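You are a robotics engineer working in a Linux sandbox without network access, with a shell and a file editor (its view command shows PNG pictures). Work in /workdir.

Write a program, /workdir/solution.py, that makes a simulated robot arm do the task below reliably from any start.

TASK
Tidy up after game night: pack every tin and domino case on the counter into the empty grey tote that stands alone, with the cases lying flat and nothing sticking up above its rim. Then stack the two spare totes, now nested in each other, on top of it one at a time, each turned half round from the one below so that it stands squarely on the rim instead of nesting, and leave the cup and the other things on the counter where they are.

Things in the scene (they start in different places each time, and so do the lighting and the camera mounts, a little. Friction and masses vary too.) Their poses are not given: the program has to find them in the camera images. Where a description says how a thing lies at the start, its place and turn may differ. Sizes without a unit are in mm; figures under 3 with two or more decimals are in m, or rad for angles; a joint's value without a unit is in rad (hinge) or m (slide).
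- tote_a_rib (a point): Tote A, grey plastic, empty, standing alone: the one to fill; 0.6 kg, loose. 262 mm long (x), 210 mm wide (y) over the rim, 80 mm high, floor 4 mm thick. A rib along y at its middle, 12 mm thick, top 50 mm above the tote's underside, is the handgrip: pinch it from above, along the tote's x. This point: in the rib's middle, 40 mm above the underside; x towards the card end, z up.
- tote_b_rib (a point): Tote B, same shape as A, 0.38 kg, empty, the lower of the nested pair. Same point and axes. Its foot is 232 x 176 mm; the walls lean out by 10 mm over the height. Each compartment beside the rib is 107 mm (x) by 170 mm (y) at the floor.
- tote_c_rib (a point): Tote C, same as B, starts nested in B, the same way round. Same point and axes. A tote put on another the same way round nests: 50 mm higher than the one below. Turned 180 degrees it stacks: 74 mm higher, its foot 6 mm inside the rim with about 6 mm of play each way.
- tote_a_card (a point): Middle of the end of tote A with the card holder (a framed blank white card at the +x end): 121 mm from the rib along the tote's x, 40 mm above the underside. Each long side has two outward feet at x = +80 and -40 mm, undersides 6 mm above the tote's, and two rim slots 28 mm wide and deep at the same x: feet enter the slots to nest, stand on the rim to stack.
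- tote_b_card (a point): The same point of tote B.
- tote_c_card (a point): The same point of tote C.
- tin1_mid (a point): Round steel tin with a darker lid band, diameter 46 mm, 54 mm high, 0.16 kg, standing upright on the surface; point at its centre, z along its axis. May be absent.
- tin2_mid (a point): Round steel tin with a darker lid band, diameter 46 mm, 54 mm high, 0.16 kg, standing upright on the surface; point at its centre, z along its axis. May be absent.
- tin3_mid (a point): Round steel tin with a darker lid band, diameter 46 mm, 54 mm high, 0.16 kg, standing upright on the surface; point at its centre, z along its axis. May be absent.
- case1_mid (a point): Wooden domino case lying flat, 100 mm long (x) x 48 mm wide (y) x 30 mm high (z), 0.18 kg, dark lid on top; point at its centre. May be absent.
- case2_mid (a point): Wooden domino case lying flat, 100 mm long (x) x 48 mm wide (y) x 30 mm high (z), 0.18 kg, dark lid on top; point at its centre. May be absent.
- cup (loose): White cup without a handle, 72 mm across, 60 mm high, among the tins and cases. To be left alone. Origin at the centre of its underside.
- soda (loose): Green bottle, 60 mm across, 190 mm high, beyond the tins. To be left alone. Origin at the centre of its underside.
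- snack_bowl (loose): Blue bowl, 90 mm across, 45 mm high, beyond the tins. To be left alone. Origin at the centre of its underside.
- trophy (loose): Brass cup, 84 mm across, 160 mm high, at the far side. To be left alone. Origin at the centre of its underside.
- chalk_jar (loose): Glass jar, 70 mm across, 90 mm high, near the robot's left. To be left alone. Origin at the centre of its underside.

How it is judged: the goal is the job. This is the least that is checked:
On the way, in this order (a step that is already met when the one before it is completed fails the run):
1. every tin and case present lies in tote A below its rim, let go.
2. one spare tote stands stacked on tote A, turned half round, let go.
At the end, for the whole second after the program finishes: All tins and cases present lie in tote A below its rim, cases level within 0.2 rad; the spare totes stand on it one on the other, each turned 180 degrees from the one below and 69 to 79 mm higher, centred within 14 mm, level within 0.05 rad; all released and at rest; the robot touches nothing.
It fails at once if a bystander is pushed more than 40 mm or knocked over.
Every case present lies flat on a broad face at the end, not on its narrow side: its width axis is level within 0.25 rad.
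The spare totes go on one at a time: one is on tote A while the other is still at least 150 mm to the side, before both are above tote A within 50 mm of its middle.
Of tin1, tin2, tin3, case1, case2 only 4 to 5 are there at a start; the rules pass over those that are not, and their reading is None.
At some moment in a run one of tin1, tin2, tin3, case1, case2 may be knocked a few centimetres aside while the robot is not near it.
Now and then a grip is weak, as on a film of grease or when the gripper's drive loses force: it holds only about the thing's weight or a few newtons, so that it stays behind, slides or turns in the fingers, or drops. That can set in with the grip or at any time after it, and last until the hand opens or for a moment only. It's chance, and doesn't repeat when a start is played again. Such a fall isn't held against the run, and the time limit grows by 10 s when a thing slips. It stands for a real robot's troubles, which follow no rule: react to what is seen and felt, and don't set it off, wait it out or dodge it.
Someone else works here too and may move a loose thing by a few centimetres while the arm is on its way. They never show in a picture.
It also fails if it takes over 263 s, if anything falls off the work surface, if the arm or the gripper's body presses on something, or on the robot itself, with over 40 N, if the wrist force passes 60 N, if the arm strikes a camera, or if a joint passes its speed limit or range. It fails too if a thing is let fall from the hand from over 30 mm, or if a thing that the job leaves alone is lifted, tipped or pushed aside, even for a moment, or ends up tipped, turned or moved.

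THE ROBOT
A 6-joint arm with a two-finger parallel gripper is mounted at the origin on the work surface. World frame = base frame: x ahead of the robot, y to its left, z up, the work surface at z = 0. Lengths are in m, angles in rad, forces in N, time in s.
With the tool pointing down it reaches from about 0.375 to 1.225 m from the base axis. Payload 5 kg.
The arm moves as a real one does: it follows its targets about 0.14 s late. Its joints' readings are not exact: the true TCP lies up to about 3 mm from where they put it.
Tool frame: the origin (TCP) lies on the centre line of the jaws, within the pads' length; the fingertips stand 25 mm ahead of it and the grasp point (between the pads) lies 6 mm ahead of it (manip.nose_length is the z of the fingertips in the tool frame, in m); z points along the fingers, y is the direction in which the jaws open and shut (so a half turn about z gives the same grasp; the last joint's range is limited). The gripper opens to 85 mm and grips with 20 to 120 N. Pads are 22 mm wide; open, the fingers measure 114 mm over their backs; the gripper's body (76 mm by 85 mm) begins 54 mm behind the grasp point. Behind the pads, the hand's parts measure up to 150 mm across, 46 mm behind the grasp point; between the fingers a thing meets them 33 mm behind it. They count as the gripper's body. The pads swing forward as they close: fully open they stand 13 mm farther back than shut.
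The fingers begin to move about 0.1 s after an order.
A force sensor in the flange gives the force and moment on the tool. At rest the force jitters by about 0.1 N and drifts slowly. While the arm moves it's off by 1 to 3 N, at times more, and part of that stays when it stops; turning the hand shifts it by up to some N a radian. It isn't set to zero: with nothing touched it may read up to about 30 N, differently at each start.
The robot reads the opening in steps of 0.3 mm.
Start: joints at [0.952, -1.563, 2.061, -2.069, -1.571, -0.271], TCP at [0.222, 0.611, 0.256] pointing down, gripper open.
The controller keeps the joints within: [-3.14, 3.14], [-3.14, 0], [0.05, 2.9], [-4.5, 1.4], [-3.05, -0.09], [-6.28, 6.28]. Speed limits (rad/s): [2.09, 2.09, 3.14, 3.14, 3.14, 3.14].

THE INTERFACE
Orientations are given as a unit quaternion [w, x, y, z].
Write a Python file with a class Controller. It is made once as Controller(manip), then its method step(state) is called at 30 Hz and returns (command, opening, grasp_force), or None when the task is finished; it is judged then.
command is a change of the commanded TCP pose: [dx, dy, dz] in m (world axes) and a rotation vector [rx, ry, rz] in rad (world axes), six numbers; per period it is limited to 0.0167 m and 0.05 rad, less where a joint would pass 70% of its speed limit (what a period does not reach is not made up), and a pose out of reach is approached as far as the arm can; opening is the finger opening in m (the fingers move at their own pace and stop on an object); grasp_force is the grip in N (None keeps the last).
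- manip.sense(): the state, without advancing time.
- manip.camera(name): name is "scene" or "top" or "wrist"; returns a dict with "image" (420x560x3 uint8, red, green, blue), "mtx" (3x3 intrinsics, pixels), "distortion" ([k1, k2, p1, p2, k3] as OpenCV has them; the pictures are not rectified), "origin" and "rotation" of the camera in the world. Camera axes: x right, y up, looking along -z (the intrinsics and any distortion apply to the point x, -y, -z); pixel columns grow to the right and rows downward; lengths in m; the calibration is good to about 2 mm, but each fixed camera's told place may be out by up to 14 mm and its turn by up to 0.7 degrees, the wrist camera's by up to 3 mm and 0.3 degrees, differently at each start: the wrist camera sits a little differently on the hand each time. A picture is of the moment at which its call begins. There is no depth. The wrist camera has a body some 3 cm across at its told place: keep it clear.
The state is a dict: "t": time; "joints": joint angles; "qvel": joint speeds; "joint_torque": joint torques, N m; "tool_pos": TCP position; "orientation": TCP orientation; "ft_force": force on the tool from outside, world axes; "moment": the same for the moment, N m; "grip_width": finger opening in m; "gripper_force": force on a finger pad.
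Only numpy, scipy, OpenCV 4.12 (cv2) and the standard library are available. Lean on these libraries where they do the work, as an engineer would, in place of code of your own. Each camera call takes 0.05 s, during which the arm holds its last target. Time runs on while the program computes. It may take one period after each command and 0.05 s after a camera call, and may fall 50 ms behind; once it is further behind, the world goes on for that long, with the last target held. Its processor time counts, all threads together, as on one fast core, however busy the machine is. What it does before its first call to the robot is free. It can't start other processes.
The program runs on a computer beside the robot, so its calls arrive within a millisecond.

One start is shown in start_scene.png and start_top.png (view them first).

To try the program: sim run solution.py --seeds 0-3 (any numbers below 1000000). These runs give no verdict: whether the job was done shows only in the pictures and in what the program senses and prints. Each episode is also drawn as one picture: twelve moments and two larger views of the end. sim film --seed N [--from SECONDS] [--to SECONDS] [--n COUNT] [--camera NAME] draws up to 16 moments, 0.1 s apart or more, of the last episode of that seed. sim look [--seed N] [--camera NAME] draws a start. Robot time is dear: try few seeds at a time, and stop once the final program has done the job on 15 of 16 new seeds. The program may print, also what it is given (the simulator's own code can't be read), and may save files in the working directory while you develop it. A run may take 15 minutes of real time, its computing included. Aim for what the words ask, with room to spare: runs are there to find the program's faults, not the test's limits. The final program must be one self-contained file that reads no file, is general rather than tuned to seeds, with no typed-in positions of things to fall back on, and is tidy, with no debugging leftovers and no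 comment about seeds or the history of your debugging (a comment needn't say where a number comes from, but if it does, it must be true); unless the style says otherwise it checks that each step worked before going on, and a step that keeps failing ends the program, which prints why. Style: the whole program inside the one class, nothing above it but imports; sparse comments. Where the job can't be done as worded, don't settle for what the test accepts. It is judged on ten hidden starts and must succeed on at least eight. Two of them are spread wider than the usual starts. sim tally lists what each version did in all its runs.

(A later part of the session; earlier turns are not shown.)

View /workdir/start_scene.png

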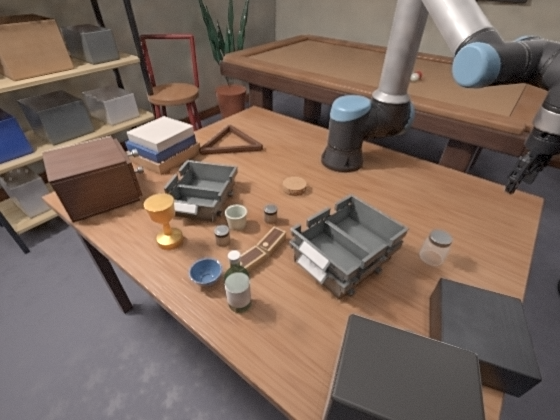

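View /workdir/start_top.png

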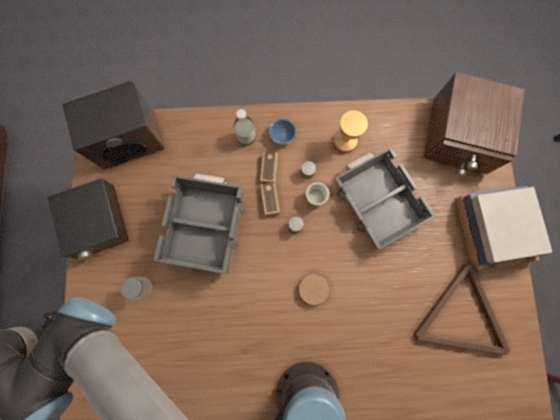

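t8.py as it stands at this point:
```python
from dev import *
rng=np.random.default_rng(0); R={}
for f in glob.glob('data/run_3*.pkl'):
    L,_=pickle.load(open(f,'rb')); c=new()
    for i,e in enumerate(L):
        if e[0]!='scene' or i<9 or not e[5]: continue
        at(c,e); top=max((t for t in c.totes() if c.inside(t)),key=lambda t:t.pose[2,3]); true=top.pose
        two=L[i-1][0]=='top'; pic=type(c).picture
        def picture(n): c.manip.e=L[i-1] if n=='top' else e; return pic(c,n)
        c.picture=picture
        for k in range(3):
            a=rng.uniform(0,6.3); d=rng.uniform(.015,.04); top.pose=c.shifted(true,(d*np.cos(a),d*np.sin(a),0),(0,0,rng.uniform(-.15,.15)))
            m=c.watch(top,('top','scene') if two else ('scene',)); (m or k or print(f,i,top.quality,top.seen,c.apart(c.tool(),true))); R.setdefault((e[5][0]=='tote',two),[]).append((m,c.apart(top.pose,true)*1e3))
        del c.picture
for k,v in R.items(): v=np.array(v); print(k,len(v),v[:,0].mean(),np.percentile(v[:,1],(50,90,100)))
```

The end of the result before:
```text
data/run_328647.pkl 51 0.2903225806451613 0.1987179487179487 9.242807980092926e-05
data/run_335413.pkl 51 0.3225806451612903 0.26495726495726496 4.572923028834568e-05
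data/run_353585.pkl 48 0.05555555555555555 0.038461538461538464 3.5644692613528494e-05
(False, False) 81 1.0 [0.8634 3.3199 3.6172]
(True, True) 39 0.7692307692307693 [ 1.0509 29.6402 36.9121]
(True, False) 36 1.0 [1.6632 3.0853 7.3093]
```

```bash
cd /workdir; sed -i "s/at(c,e); top=/at(c,e); c.base=min(c.totes(),key=lambda t:c.apart(t.pose,A0)+t.pose[2,3]); c.pile=[c.base]; top=/; s/c=new()$/c=new(); at(c,L[8]); A0=c.base.pose/" t8.py; python3 t8.py; awk 'length>120{print FILENAME": "FNR": "$0}' src/*.py; sed -n '1,/# Looking around/p' solution.py
```

```text
(False, False) 81 1.0 [0.8634 3.3199 3.6172]
(True, True) 39 1.0 [0.7176 1.6559 2.3868]
(True, False) 36 1.0 [1.2205 5.171  7.3093]
src/c_plan.py: 58:         effort = np.abs(choices[:, :2]) @ (0.2, 0.7) + 0.0006 * np.abs(self.wrap(self.yaw(frames) - self.yaw(self.target)))
from itertools import product
from types import SimpleNamespace

import cv2
import numpy as np
from scipy.spatial.transform import Rotation


class Controller:
    """Packs the tins and cases into the lone tote, then stacks the spare totes on it.

    Poses are 4x4 matrices; a thing's origin is the middle of its underside. The job
    is a generator that yields one motion command per control period.
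    """

    SIZE = {
        "tote": (0.262, 0.210, 0.080),
        "tin": (0.046, 0.046, 0.054),
        "case": (0.100, 0.048, 0.030),
        "fallen tin": (0.054, 0.046, 0.046),
        "upturned case": (0.100, 0.048, 0.030),
        "case on edge": (0.100, 0.030, 0.048),
        "cup": (0.072, 0.072, 0.060),
        "bowl": (0.090, 0.090, 0.045),
        "trophy": (0.084, 0.084, 0.160),
        "bottle": (0.060, 0.060, 0.190),
        "jar": (0.070, 0.070, 0.090),
    }
    ITEMS = ("tin", "case", "fallen tin", "upturned case", "case on edge")
    BYSTANDERS = ("trophy", "bottle", "bowl", "cup", "jar")
    ROUND = BYSTANDERS + ("tin",)
    MARGIN = {"cup": 0.002, "bowl": 0.002, "trophy": 0.005, "bottle": 0.005, "jar": 0.005}
    DOWN = np.diag([1.0, -1.0, -1.0, 1.0])
    HIGH = 0.24
    WORKSPACE = np.array([0.6, 0.0, 0.0])

    # How far a fit may move a pose: x, y, z, then turns about them.
    SLIDE = (0.05, 0.05, 0, 0, 0, 0.3)
    LEVEL = (0.05, 0.05, 0.03, 0, 0, 0.3)
    FREE = (0.05, 0.05, 0.03, 0.1, 0.1, 0.3)
    FIXED = (0,) * 6

    class Failure(Exception):
        """The job cannot go on."""

    class Setback(Exception):
        """A step went wrong and can be tried again."""

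    def __init__(self, manip):
        cv2.setNumThreads(1)
        self.manip = manip
        self.outlines = {kind: self.outline(kind) for kind in self.SIZE}
        self.hulls = {kind: self.hull(kind) for kind in self.SIZE}
        self.mounts = {name: np.eye(4) for name in ("top", "scene", "wrist")}
        self.things = []
        self.base = None
        self.pile = []
        self.floor = 0.0
        self.case_side = 1
        self.count = 0
        self.clearings = []
        self.held = None
        self.dropped = None
        self.home = None
        self.lens = None
        self.opening = 0.085
        self.grip_force = 40.0
        self.state = None
        self.target = None
        self.job = self.tidy_up()

    def step(self, state):
        self.state = state
        if self.target is None:
            self.target = self.home = self.tool()
        try:
            return next(self.job), self.opening, self.grip_force
        except StopIteration:
            print("Done: everything is packed and both spare totes are stacked.")
        except self.Failure as failure:
            print(f"Giving up: {failure}.")
        return None

    # Geometry

    @staticmethod
    def pose(position=(0, 0, 0), yaw=0.0):
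        c, s = np.cos(yaw), np.sin(yaw)
        x, y, z = position
        return np.array([[c, -s, 0, x], [s, c, 0, y], [0, 0, 1, z], [0, 0, 0, 1.0]])

    @staticmethod
    def quat_pose(position, quat):
        pose = np.eye(4)
        pose[:3, :3] = Rotation.from_quat(quat, scalar_first=True).as_matrix()
        pose[:3, 3] = position
        return pose

    @staticmethod
    def shifted(pose, shift, turn=(0, 0, 0)):
        pose = pose.copy()
        pose[:3, :3] = Rotation.from_rotvec(turn).as_matrix() @ pose[:3, :3]
        pose[:3, 3] += shift
        return pose

    @staticmethod
    def difference(goal, start):
        turn = Rotation.from_matrix(goal[:3, :3] @ start[:3, :3].T).as_rotvec()
        return goal[:3, 3] - start[:3, 3], turn

    @staticmethod
    def apply(pose, points):
        return points @ np.swapaxes(pose[..., :3, :3], -1, -2) + pose[..., None, :3, 3]

    @staticmethod
    def yaw(pose):
        return np.arctan2(pose[..., 1, 0], pose[..., 0, 0])

    @staticmethod
    def tilt(pose):
        return np.arccos(min(1.0, abs(pose[2, 2])))

    @staticmethod
    def wrap(angle, period=2 * np.pi):
        return (angle + period / 2) % period - period / 2

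    @staticmethod
    def apart(a, b):
        return np.linalg.norm(a[..., :2, 3] - b[..., :2, 3], axis=-1)

    def upright(self, pose):
        return self.pose(pose[:3, 3], self.yaw(pose))

    def tool(self):
        return self.quat_pose(self.state["tool_pos"], self.state["orientation"])

    def tip(self, width):
        """Tool z of the fingertips, which swing back on their links as they open."""
        return self.manip.nose_length - 0.0572 + np.sqrt(0.0575**2 - (width / 2 - 0.0057) ** 2)

    def hull(self, kind):
        length, width, height = self.SIZE[kind]
        if kind in self.ROUND:
            angles = np.arange(16) * np.pi / 8
            ring = np.c_[np.cos(angles), np.sin(angles)]
        else:
            steps = np.linspace(-1, 1, 9 if kind == "tote" else 5)
            ring = np.array([p for p in product(steps, steps) if np.abs(p).max() == 1])
        return np.array([(x * length / 2, y * width / 2, z) for z in (0, height) for x, y in ring])

    # Vision

    def outline(self, kind):
        """Edge samples: position, outward normal, and the weights of the outward change
        in lightness, towards the colour of wood, and of any kind."""
        rows = []
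        length, width, height = self.SIZE[kind]
        grey, bright, dark, any_edge = (-0.5, 1, 0), (-1, 0, 0), (0.8, 0.5, 0), (0, 0, 1)
        shiny = (-0.3, 0.6, 0.7)

        def line(start, end, z, normal, weights, spacing=0.005):
            count = max(2, round(np.linalg.norm(np.subtract(end, start)) / spacing))
            rows.extend((x, y, z, *normal, 0, *weights) for x, y in np.linspace(start, end, count))

        def circle(radius, z, weights, x=0.0, count=48):
            for angle in np.arange(count) * 2 * np.pi / count:
                c, s = np.cos(angle), np.sin(angle)
                rows.append((x + radius * c, radius * s, z, c, s, 0, *weights))

        if kind == "tote":
            for s in (-1, 1):
                line((s * 0.1293, -0.1), (s * 0.1293, 0.1), height, (s, 0), grey)
                line((s * 0.006, -0.075), (s * 0.006, 0.075), 0.05, (s, 0), bright, 0.008)
                for a, b in ((-0.122, -0.054), (-0.026, 0.066), (0.094, 0.122)):
                    line((a + 0.003, s * 0.1048), (b - 0.003, s * 0.1048), height, (0, s), grey)
                    line((a + 0.003, s * 0.0953), (b - 0.003, s * 0.0953), height, (0, -s), bright, 0.01)
                for x, n in ((-0.054, 1), (-0.026, -1), (0.066, 1), (0.094, -1)):
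                    line((x, s * 0.099), (x, s * 0.102), height, (n, 0), grey)
        elif kind == "case":
            for s in (-1, 1):
                line((-0.043, s * 0.0178), (0.046, s * 0.0178), height, (0, s), dark)
            line((-0.0457, -0.015), (-0.0457, 0.015), height, (-1, 0), dark, 0.003)
            circle(0.0083, height, bright, 0.0336, 18)
        elif "case" in kind:
            x, y, pale = length / 2 - 0.0005, width / 2 - 0.0005, (-0.7, 0, 0.5)
            for s in (-1, 1):
                line((0.003 - x, s * y), (x - 0.003, s * y), height, (0, s), pale, 0.004)
                line((s * x, 0.003 - y), (s * x, y - 0.003), height, (s, 0), pale, 0.003)
        elif kind == "fallen tin":
            for s in (-1, 1):
                line((-0.024, s * 0.023), (0.024, s * 0.023), 0.024, (0, s), any_edge, 0.003)
                rows.extend((s * 0.027, 0.023 * np.sin(a), 0.023 * (1 + np.cos(a)), s, 0, 0, *any_edge)
                            for a in np.linspace(-1.1, 1.1, 14))
        elif kind == "bottle":
            circle(0.014, height, bright)
        elif kind in ("bowl", "trophy"):
            circle(width / 2, height, any_edge)
        else:
            circle({"tin": 0.0224, "cup": 0.036, "jar": 0.032}[kind], height, shiny)
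        return np.array(rows)

    def picture(self, name):
        self.state = self.manip.sense()
        camera = self.manip.camera(name)
        matrix = np.asarray(camera["mtx"], float)
        image = cv2.undistort(camera["image"], matrix, np.asarray(camera["distortion"], float))
        view = SimpleNamespace(
            name=name, matrix=matrix,
            told=self.quat_pose(camera["origin"], camera["rotation"]) @ self.DOWN,
            lab=cv2.cvtColor(image.astype(np.float32) / 255, cv2.COLOR_RGB2Lab),
            clear=np.pad(np.ones(np.subtract(image.shape[:2], 6), np.uint8), 3))
        if name == "wrist":
            half = self.state["grip_width"] / 2
            tip = self.tip(2 * half)
            finger = ((0.013, -0.001, 0.017, -0.001, 0.04), (0.018, -0.001, 0.036, 0.04, 0.08))
            for side, (x, y0, y1, z0, z1) in product((-1, 1), finger):
                box = product((-x, x), (side * (half + y0), side * (half + y1)), (tip - z0, tip - z1))
                view = self.masked(view, self.apply(self.tool(), np.array(list(box))))
        return view

    def silhouette(self, view, points):
        return cv2.convexHull(self.project(view, points)[0].round().astype(np.int32))

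    def masked(self, view, points):
        clear = cv2.fillConvexPoly(view.clear.copy(), self.silhouette(view, points), 0)
        return SimpleNamespace(**{**vars(view), "clear": clear})

    def projection(self, view):
        return view.matrix @ np.linalg.inv(view.told @ self.mounts[view.name])[:3]

    def project(self, view, points):
        projection = self.projection(view)
        rays = points @ projection[:, :3].T + projection[:, 3]
        depth = np.maximum(rays[:, 2:], 0.01)
        return rays[:, :2] / depth, depth

    @staticmethod
    def sample(image, pixels, mode=cv2.INTER_LINEAR):
        return cv2.remap(image, pixels.astype(np.float32), None, mode)

    def visible(self, view, points):
        return self.sample(view.clear, self.project(view, points)[0][None], cv2.INTER_NEAREST)[0] > 0

    def colour(self, view, points):
        points = points[self.visible(view, points)]
        if not len(points):
            return np.full(3, np.nan)
        return np.median(self.sample(view.lab, self.project(view, points)[0][None])[0], axis=0)

    def edges(self, view, thing, reach):
        """Looks up to `reach` pixels across each outline sample for the matching edge."""
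        model = self.outlines[thing.kind]
        points = self.apply(thing.pose, model[:, :3])
        pixels, depth = self.project(view, points)
        along = np.c_[-model[:, 4], model[:, 3], model[:, 5]] @ thing.pose[:3, :3].T
        tangent = self.project(view, points + 1e-4 * along)[0] - pixels
        normal = np.c_[-tangent[:, 1], tangent[:, 0]]
        normal /= np.linalg.norm(normal, axis=1, keepdims=True) + 1e-12
        steps = np.arange(-reach - 1.5, reach + 1.6, 0.5)
        rays = pixels[:, None] + steps[:, None] * normal[:, None]
        profile = self.sample(view.lab, rays, cv2.INTER_CUBIC)
        seen = self.sample(view.clear, rays, cv2.INTER_NEAREST).all(axis=1)
        change = profile[:, 4:] - profile[:, :-4]
        strength = (model[:, 6:7] * change[..., 0] + model[:, 7:8] * (change @ (0, 0.6, 0.8))
                    + model[:, 8:9] * np.linalg.norm(change, axis=2))
        before, middle, after = strength[:, :-2], strength[:, 1:-1], strength[:, 2:]
        peaks = middle * (middle >= before) * (middle > after)
        best = np.arange(len(model)), np.argmax(peaks * (1 - 0.5 * (steps[3:-3] / reach) ** 2), axis=1)
        bend = np.maximum(2 * middle[best] - before[best] - after[best], 1e-6)
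        error = steps[3:-3][best[1]] + 0.25 * np.clip((after[best] - before[best]) / bend, -1, 1)
        matrix = self.projection(view)[:, :3]
        slope = (normal @ matrix[:2] - np.sum(normal * pixels, axis=1)[:, None] * matrix[2]) / depth
        weight = seen * np.clip((peaks[best] - 1.5) / 5, 0, 1)
        return points, slope, error, weight, seen

    def fit(self, views, things, freedom, reaches=(6, 4, 3, 2, 2), camera=FIXED):
        """Robust Gauss-Newton fit of poses, and of the camera's mount, to image edges."""
        sigma = np.r_[np.tile(freedom, len(things)), camera]
        total = np.zeros(len(sigma))
        for reach in reaches:
            rows, errors, weights = [], [], []
            for view, (i, thing) in product(views, enumerate(things)):
                points, slope, error, weight, _ = self.edges(view, thing, reach)
                eye = view.told @ self.mounts[view.name]
                row = np.zeros((len(points), len(sigma)))
                row[:, 6 * i:6 * i + 6] = np.c_[slope, np.cross(points - thing.pose[:3, 3], slope)]
                row[:, -6:] = -np.c_[slope @ eye[:3, :3], np.cross(points - eye[:3, 3], slope) @ eye[:3, :3]]
                rows.append(row * sigma)
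                errors.append(error)
                weights.append(weight)
            rows, errors, weights = map(np.concatenate, (rows, errors, weights))
            update = np.zeros(len(sigma))
            for scale in (reach, reach / 2, reach / 4, reach / 4):
                weighted = rows.T * weights / (1 + ((errors - rows @ update) / scale) ** 2)
                update = np.linalg.solve(weighted @ rows + np.eye(len(sigma)), weighted @ errors - total)
            total += update
            *moves, mount = (update * sigma).reshape(-1, 2, 3)
            for thing, move in zip(things, moves):
                thing.pose = self.shifted(thing.pose, *move)
            self.mounts[views[0].name] = self.mounts[views[0].name] @ self.shifted(np.eye(4), *mount)
        for thing in things:
            self.rate(views, thing)

    def rate(self, views, thing):
        """Notes on the thing what share of its outline is in view, and what share of that fits."""
        depth = self.project(views[0], self.apply(thing.pose, self.outlines[thing.kind][:, :3]))[1].mean()
        slack = np.clip(0.0011 * views[0].matrix[0, 0] / depth, 1.2, 5)
        matches = [self.edges(view, thing, round(slack + 1)) for view in views]
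        _, _, error, weight, seen = map(np.concatenate, zip(*matches))
        thing.seen = seen.mean()
        thing.quality = np.sum((weight > 0.3) & (np.abs(error) < slack)) / max(seen.sum(), 12)

    def search(self, view, kind, centre, radius, count, yaws=None, threshold=0.2):
        """Finds level poses that match the picture as seen from straight above: a case by
        its pattern of pale and dark wood, anything else by the direction of its edges."""
        model = self.outlines[kind]
        model = model[model[:, 2] >= model[0, 2]]
        cell = 0.004 if kind == "tote" else 0.002 if view.name == "wrist" else 0.003
        pad = int(np.linalg.norm(model[:, :2], axis=1).max() / cell) + 2
        cells = int(radius / cell)
        size = 2 * (cells + pad) + 1
        x0, y0 = np.asarray(centre[:2]) - (cells + pad + 0.25) * cell
< truncated lines 327-488 >
...  def best_tote(self, views, guesses, freedom, reaches):
        """Fits each guess both ways round; the uneven rim slots tell the card end."""
        totes = [SimpleNamespace(kind="tote", pose=guess @ self.pose(yaw=yaw))
                 for guess in guesses for yaw in (0, np.pi)]
        for tote in totes:
            self.fit(views, [tote], freedom, reaches)
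        return max(totes, key=lambda t: t.quality * min(1, t.seen / 0.6))

    def relocate(self, tote, pose):
        """Moves a tote in the world model; the pile and its contents go as one."""
        change = pose @ np.linalg.inv(tote.pose)
        if self.pile and tote is self.pile[-1]:
            for thing in [t for t in self.things if self.inside(t)]:
                thing.pose = change @ thing.pose
        tote.pose = pose

    # Planning

    def hand(self, width):
        """Points on the fingers, their links, the body and the camera, in the tool frame."""
        half, tip = width / 2, self.tip(width)
        sections = [(0.011, half, tip), (0.011, half + 0.007, tip), (0.011, half + 0.0145, tip - 0.004),
                    (0.011, half + 0.016, tip - 0.028), (0.014, half + 0.025, tip - 0.038),
                    (0.014, half + 0.032, tip - 0.047), (0.018, half + 0.034, tip - 0.068),
                    (0.018, 0.068, -0.068), (0.038, 0.02, -0.048), (0.038, 0.0425, -0.048),
                    (0.045, 0.045, -0.12)]
        points = [(sx * x, sy * y, z) for x, y, z in sections for sx in (-1, 0, 1) for sy in (-1, 1)]
        return np.r_[points, self.lens + [(x, y, 0.02) for x, y in product((-0.02, 0.02), repeat=2)]]

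    def gap(self, points, thing):
        """Distance of points from a thing that is taken as solid below its top."""
        local = (points - thing.pose[:3, 3]) @ thing.pose[:3, :3]
        x, y, z = np.abs(local[..., 0]), np.abs(local[..., 1]), local[..., 2]
        length, width, height = self.SIZE[thing.kind]

        def join(a, b):
            return np.where((a > 0) & (b > 0), np.sqrt(a * a + b * b), np.maximum(a, b))

        if thing.kind in self.ROUND:
            return join(np.sqrt(x * x + y * y) - width / 2 - self.MARGIN.get(thing.kind, 0), z - height)
        outside = join(x - length / 2, y - width / 2)
        if thing.kind != "tote":
            return join(outside, z - height)
        lean = np.clip(z - 0.004, 0, height) / 8
        within = np.minimum(0.113 + lean - x, np.where(z < 0.054, 0.085 + lean, 0.0955) - y)
        rib = join(join(x - 0.006, y - 0.09), z - 0.05)
        card = join(join(np.abs(local[..., 0] - 0.145) - 0.015, y - 0.052), z - 0.065)
        return np.minimum.reduce([join(np.maximum(outside, within), z - height), rib, card])

    def clearance(self, poses, points, things):
        points = self.apply(poses, points)
        room = np.full(len(poses), 1.0)
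        for thing in things:
            near = self.apart(poses, thing.pose) < 0.2 + 0.7 * self.SIZE[thing.kind][0]
            room[near] = np.minimum(room[near], self.gap(points[near], thing).min(axis=1))
        return room

    def others(self, *left_out):
        return [t for t in self.things if all(t is not other for other in left_out)]

    def bystanders(self):
        return [t for t in self.things if t.kind in self.BYSTANDERS]

    def plan_grasp(self, item, pose=None, spares=(0.024, 0.016, 0.01)):
        """Returns the roomiest tool pose, the opening for it and its clearance.
        The hand leans over only if it has too little room upright."""
        _, width, height = self.SIZE[item.kind]
        pose = item.pose if pose is None else pose
        turns = np.arange(24) * np.pi / 12 if item.kind == "tin" else (0, np.pi)
        offsets = np.linspace(-0.025, 0.025, 11) if "case" in item.kind else (0,)
        depths = {"tin": (0.032, 0.019), "fallen tin": (0.034, 0.028), "case on edge": (0.016,)}
        choices = np.array(list(product(offsets, (-0.002, 0, 0.002), turns)))
        frames = pose @ np.array([self.pose(yaw=turn) @ self.pose((x, y, 0)) for x, y, turn in choices])
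        effort = np.abs(choices[:, :2]) @ (0.2, 0.7) + 0.0006 * np.abs(self.wrap(self.yaw(frames) - self.yaw(self.target)))
        options = []
        for leans in ((0,), (-0.25, 0.25), (-0.45, 0.45)):
            for lean, spare, depth in product(leans, spares, depths.get(item.kind, (0.021, 0.015))):
                pads = self.shifted(self.DOWN, (0, 0, height - depth + 0.01), (0, lean, 0))
                poses = frames @ pads @ self.pose((0, 0, 0.01 - self.tip(width)))
                room = self.clearance(poses, self.hand(width + spare), self.others(item))
                merit = (np.minimum(room, 0.016) + 3 * np.minimum(room, 0.006) + 0.2 * spare + depth
                         - effort - 0.03 * abs(lean))
                best = merit.argmax()
                options.append((merit[best], poses[best], width + spare, room[best]))
            choice = max(options, key=lambda option: option[0])
            if choice[3] > 0.006:
                break
        return choice[1:]

    def plan_nudge(self, item):
        """Returns the start and end of a push with shut fingers that frees a hemmed-in item."""
        others, hand, hull = self.others(item), self.hand(0.0), self.hulls[item.kind]
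        sides = 12 if item.kind == "tin" else 4
        for distance, side in product((0.02, 0.04, 0.07, 0.1, 0.13), range(sides)):
            heading = self.upright(item.pose) @ self.pose(yaw=2 * np.pi * side / sides)
            shifts = np.outer(np.linspace(0, distance, 8), heading[:3, 0])
            track = np.array([self.shifted(item.pose, shift) for shift in shifts])
            room, safety = self.clearance(track, hull, others), self.clearance(track, hull, self.bystanders())
            if (room.min() < min(room[0], 0) - 0.003 or safety.min() < min(safety[0], 0.015)
                    or self.plan_grasp(item, track[-1], (0.01,))[2] < 0.005):
                continue
            behind = self.SIZE[item.kind][side % 2] / 2 + 0.021
            for aside, quarter in product((0, -0.007, 0.007), (1, 3, 0, 2)):
                start = heading @ self.pose((-behind, aside, 0.012 + self.tip(0.0)), quarter * np.pi / 2) @ self.DOWN
                path = np.array([self.shifted(start, shift * (1 + 0.01 / distance)) for shift in shifts])
                if self.clearance(path, hand, others).min() > 0.002:
                    return path[0], path[-1]
        raise self.Setback(f"there is no room for the fingers beside the {item.kind}")

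    def slots(self, kind):
        """Cases go side by side in one compartment, tins in a row in the other."""
        if "case" in kind:
            return np.array([(self.case_side * 0.06, y) for y in (-0.032, 0.034)])
        return np.array([(-self.case_side * 0.055, y) for y in (-0.055, 0, 0.055)])

    def plan_spot(self, item, in_hand, *ignored):
        """Returns a pose for the item in the tote's frame, and its clearance."""
        slots, others = self.slots(item.kind), self.others(item, *ignored)
        hand = self.hand(self.SIZE[item.kind][1] + 0.002)
        quarters = np.arange(4) * np.pi / 2
        usual = product([(x, y + dy) for x, y in slots for dy in np.linspace(-0.003, 0.003, 7)],
                        quarters[::2] if "case" in item.kind else quarters[1::2])
        anywhere = product([(s * x, y) for s in (-1, 1) for x in np.arange(0.036, 0.085, 0.006)
                            for y in np.arange(-0.057, 0.058, 0.003)], quarters)
        for choices in (usual, anywhere):
            spots = np.array([self.pose((*place, 0.004), yaw) for place, yaw in choices])
            tools = self.holding_at(spots, in_hand)
            room = np.minimum(self.clearance(self.base.pose @ spots, self.hulls[item.kind], others),
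                              self.clearance(self.base.pose @ tools, hand, others))
            astray = np.linalg.norm(spots[:, None, :2, 3] - slots, axis=2) + 0.008 * np.arange(len(slots))
            # The camera should face the tote's middle and the neighbours it has to check.
            towards = -0.5 * spots[:, :2, 3]
            for thing in others:
                offset = (np.linalg.inv(self.base.pose) @ thing.pose)[:2, 3] - spots[:, :2, 3]
                towards += offset * (thing.kind in self.ITEMS) * (np.linalg.norm(offset, axis=1) < 0.08)[:, None]
            facing = np.sum(towards * tools[:, :2, 0], axis=1)
            best = np.argmax(30 * np.minimum(room, 0.002) + np.minimum(room, 0.005)
                             - 0.5 * astray.min(axis=1) + 0.03 * facing)
            if room[best] > 0.0005:
                break
        return spots[best], room[best]

    def plan_route(self, goal, lowest):
        """Finds a low, clear path for the load that avoids passing over bystanders."""
        start = self.target
        hull = self.hulls[self.held.kind]
        points = np.r_[self.apply(self.held.in_hand, hull), self.hand(self.held.width)]
        shadow = self.apply(self.held.in_hand, np.r_[hull, hull / 2] - (0, 0, 0.5))
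        turn = self.turn_to(goal)
        share = np.linspace(0, 1, 25)
        turned = np.clip((share - 0.2) / 0.6, 0, 1) if self.held.kind == "tote" else share
        step = goal[:3, 3] - start[:3, 3]
        aside = np.array([-step[1], step[0], 0]) / max(np.hypot(*step[:2]), 0.2)
        straight = np.array([self.shifted(start, u * step, (0, 0, v * turn)) for u, v in zip(share, turned)])
        routes = []
        for bulge, rise in product(np.linspace(-0.15, 0.15, 11), (0, 0.03, 0.06, 0.12)):
            path = straight.copy()
            path[:, :3, 3] += np.outer(np.sin(np.pi * share) * bulge, aside)
            path[:, 2, 3] = lowest + rise
            tight = 0.018 - min(0.018, self.clearance(path, points, self.things).min())
            over = np.mean(self.clearance(path, shadow, self.bystanders()) < 0.025)
            cramped = max(0, 0.4 - np.hypot(*path[1:-1, :2, 3].T).min())
            routes.append((100 * (tight + cramped) + over + abs(bulge) + 3 * rise, path))
        return min(routes, key=lambda route: route[0])[1]

    def turn_to(self, goal):
        """The turn about the vertical to a goal that keeps the last joint well in range."""
        turn = self.wrap(self.yaw(goal) - self.yaw(self.target))
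        swing = np.arctan2(goal[1, 3], goal[0, 3]) - np.arctan2(self.target[1, 3], self.target[0, 3])
        joint = self.state["joints"][5] + swing - turn
        return turn + 2 * np.pi * np.sign(joint) if abs(joint) > 5.9 else turn

    # Motion

    def command(self, pose):
        shift, turn = self.difference(pose, self.target)
        shift *= 0.016 / max(np.linalg.norm(shift), 0.016)
        turn *= 0.049 / max(np.linalg.norm(turn), 0.049)
        self.target = self.shifted(self.target, shift, turn)
        yield np.r_[shift, turn]
        if self.held and self.state["grip_width"] < self.held.width - 0.008:
            self.dropped, self.held = self.held, None
            self.dropped.pose = self.tool() @ self.dropped.in_hand
            raise self.Setback(f"the {self.dropped.kind} slipped out of the fingers")

    def wait(self, seconds):
        for _ in range(round(seconds * 30)):
            yield from self.command(self.target)

    def settle(self):
        goal = self.target
        for _ in range(3):
            for _ in range(24):
                yield from self.command(goal)
                shift, turn = self.difference(goal, self.tool())
                if np.linalg.norm(shift) < 0.0003 and np.linalg.norm(turn) < 0.001:
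                    return
            self.target = self.tool()
        if np.linalg.norm(shift) > 0.003:
            raise self.Setback("the arm does not reach its target")

    def follow(self, path, speed, limit=None):
        """Runs through poses, easing in and out; stops and returns True on an upward push."""
        path = [self.target, *path]
        legs = [self.difference(b, a) for a, b in zip(path, path[1:])]
        marks = np.cumsum([0] + [max(np.linalg.norm(s) / speed, np.linalg.norm(t) / 1.3, 1e-6) for s, t in legs])
        pace = np.convolve(np.ones(int(marks[-1] * 30) + 1), np.hanning(17 if speed > 0.05 else 7))
        rest = self.state["ft_force"][2]
        for at in np.interp(np.cumsum(pace) / pace.sum() * marks[-1], marks, np.arange(len(marks))):
            i = min(int(at), len(legs) - 1)
            yield from self.command(self.shifted(path[i], legs[i][0] * (at - i), legs[i][1] * (at - i)))
            if limit and self.state["ft_force"][2] - rest > limit:
                touch = self.tool()
                yield from self.command(self.shifted(touch, touch[:3, 3] - self.target[:3, 3]))
                yield from self.command(touch)
                return True
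        return False

    def move(self, goal, speed=0.25):
        yield from self.follow([goal], speed)
        yield from self.settle()

    def at_height(self, pose, z):
        return self.shifted(pose, (0, 0, z - pose[2, 3]))

    def travel(self, goal):
        """Takes the empty hand up, across above everything, and down to the goal."""
        height = max(self.HIGH, min(goal[2, 3], self.target[2, 3]), *(t.pose[2, 3] + 0.14 for t in self.things))
        up, over = (self.at_height(p, max(height, p[2, 3])) for p in (self.target, goal))
        start, turn = self.upright(up) @ self.DOWN, self.turn_to(goal)
        path = [self.shifted(start, u * (over - up)[:3, 3], (0, 0, u * turn)) for u in np.linspace(0, 1, 12)]
        for pose in path[1:-1]:
            pose[:2, 3] *= max(1, 0.42 / np.hypot(*pose[:2, 3]))
        yield from self.follow([up, *path, over, goal], 0.35)
        yield from self.settle()

    def carry(self, goal):
        path = self.plan_route(goal, goal[2, 3])
        if abs(path[0, 2, 3] - self.target[2, 3]) > 0.01:
            yield from self.follow(path[:1], 0.15)
        yield from self.follow([*path, goal], 0.22)
        yield from self.settle()

    def lower(self, goal, speed=0.018, limit=5.0, via=()):
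        """Goes down to the goal; returns True if something stops the hand twice in one place."""
        last = np.inf
        for _ in range(5):
            path = [pose for pose in via if pose[2, 3] < self.target[2, 3]] + [goal]
            if not (yield from self.follow(path, speed, limit=limit)):
                yield from self.wait(0.2)
                return False
            if last - self.target[2, 3] < 0.0015:
                break
            last = self.target[2, 3]
            yield from self.follow([self.shifted(self.target, (0, 0, 0.002))], 0.03)
            yield from self.wait(0.25)
            speed = min(speed, 0.01)
        return True

    def fingers(self, opening):
        self.opening = opening
        yield from self.wait(0.2)
        for _ in range(12):
            width = self.state["grip_width"]
            yield from self.wait(0.1)
            if abs(self.state["grip_width"] - width) < 0.0004:
                return

    # Looking around
```

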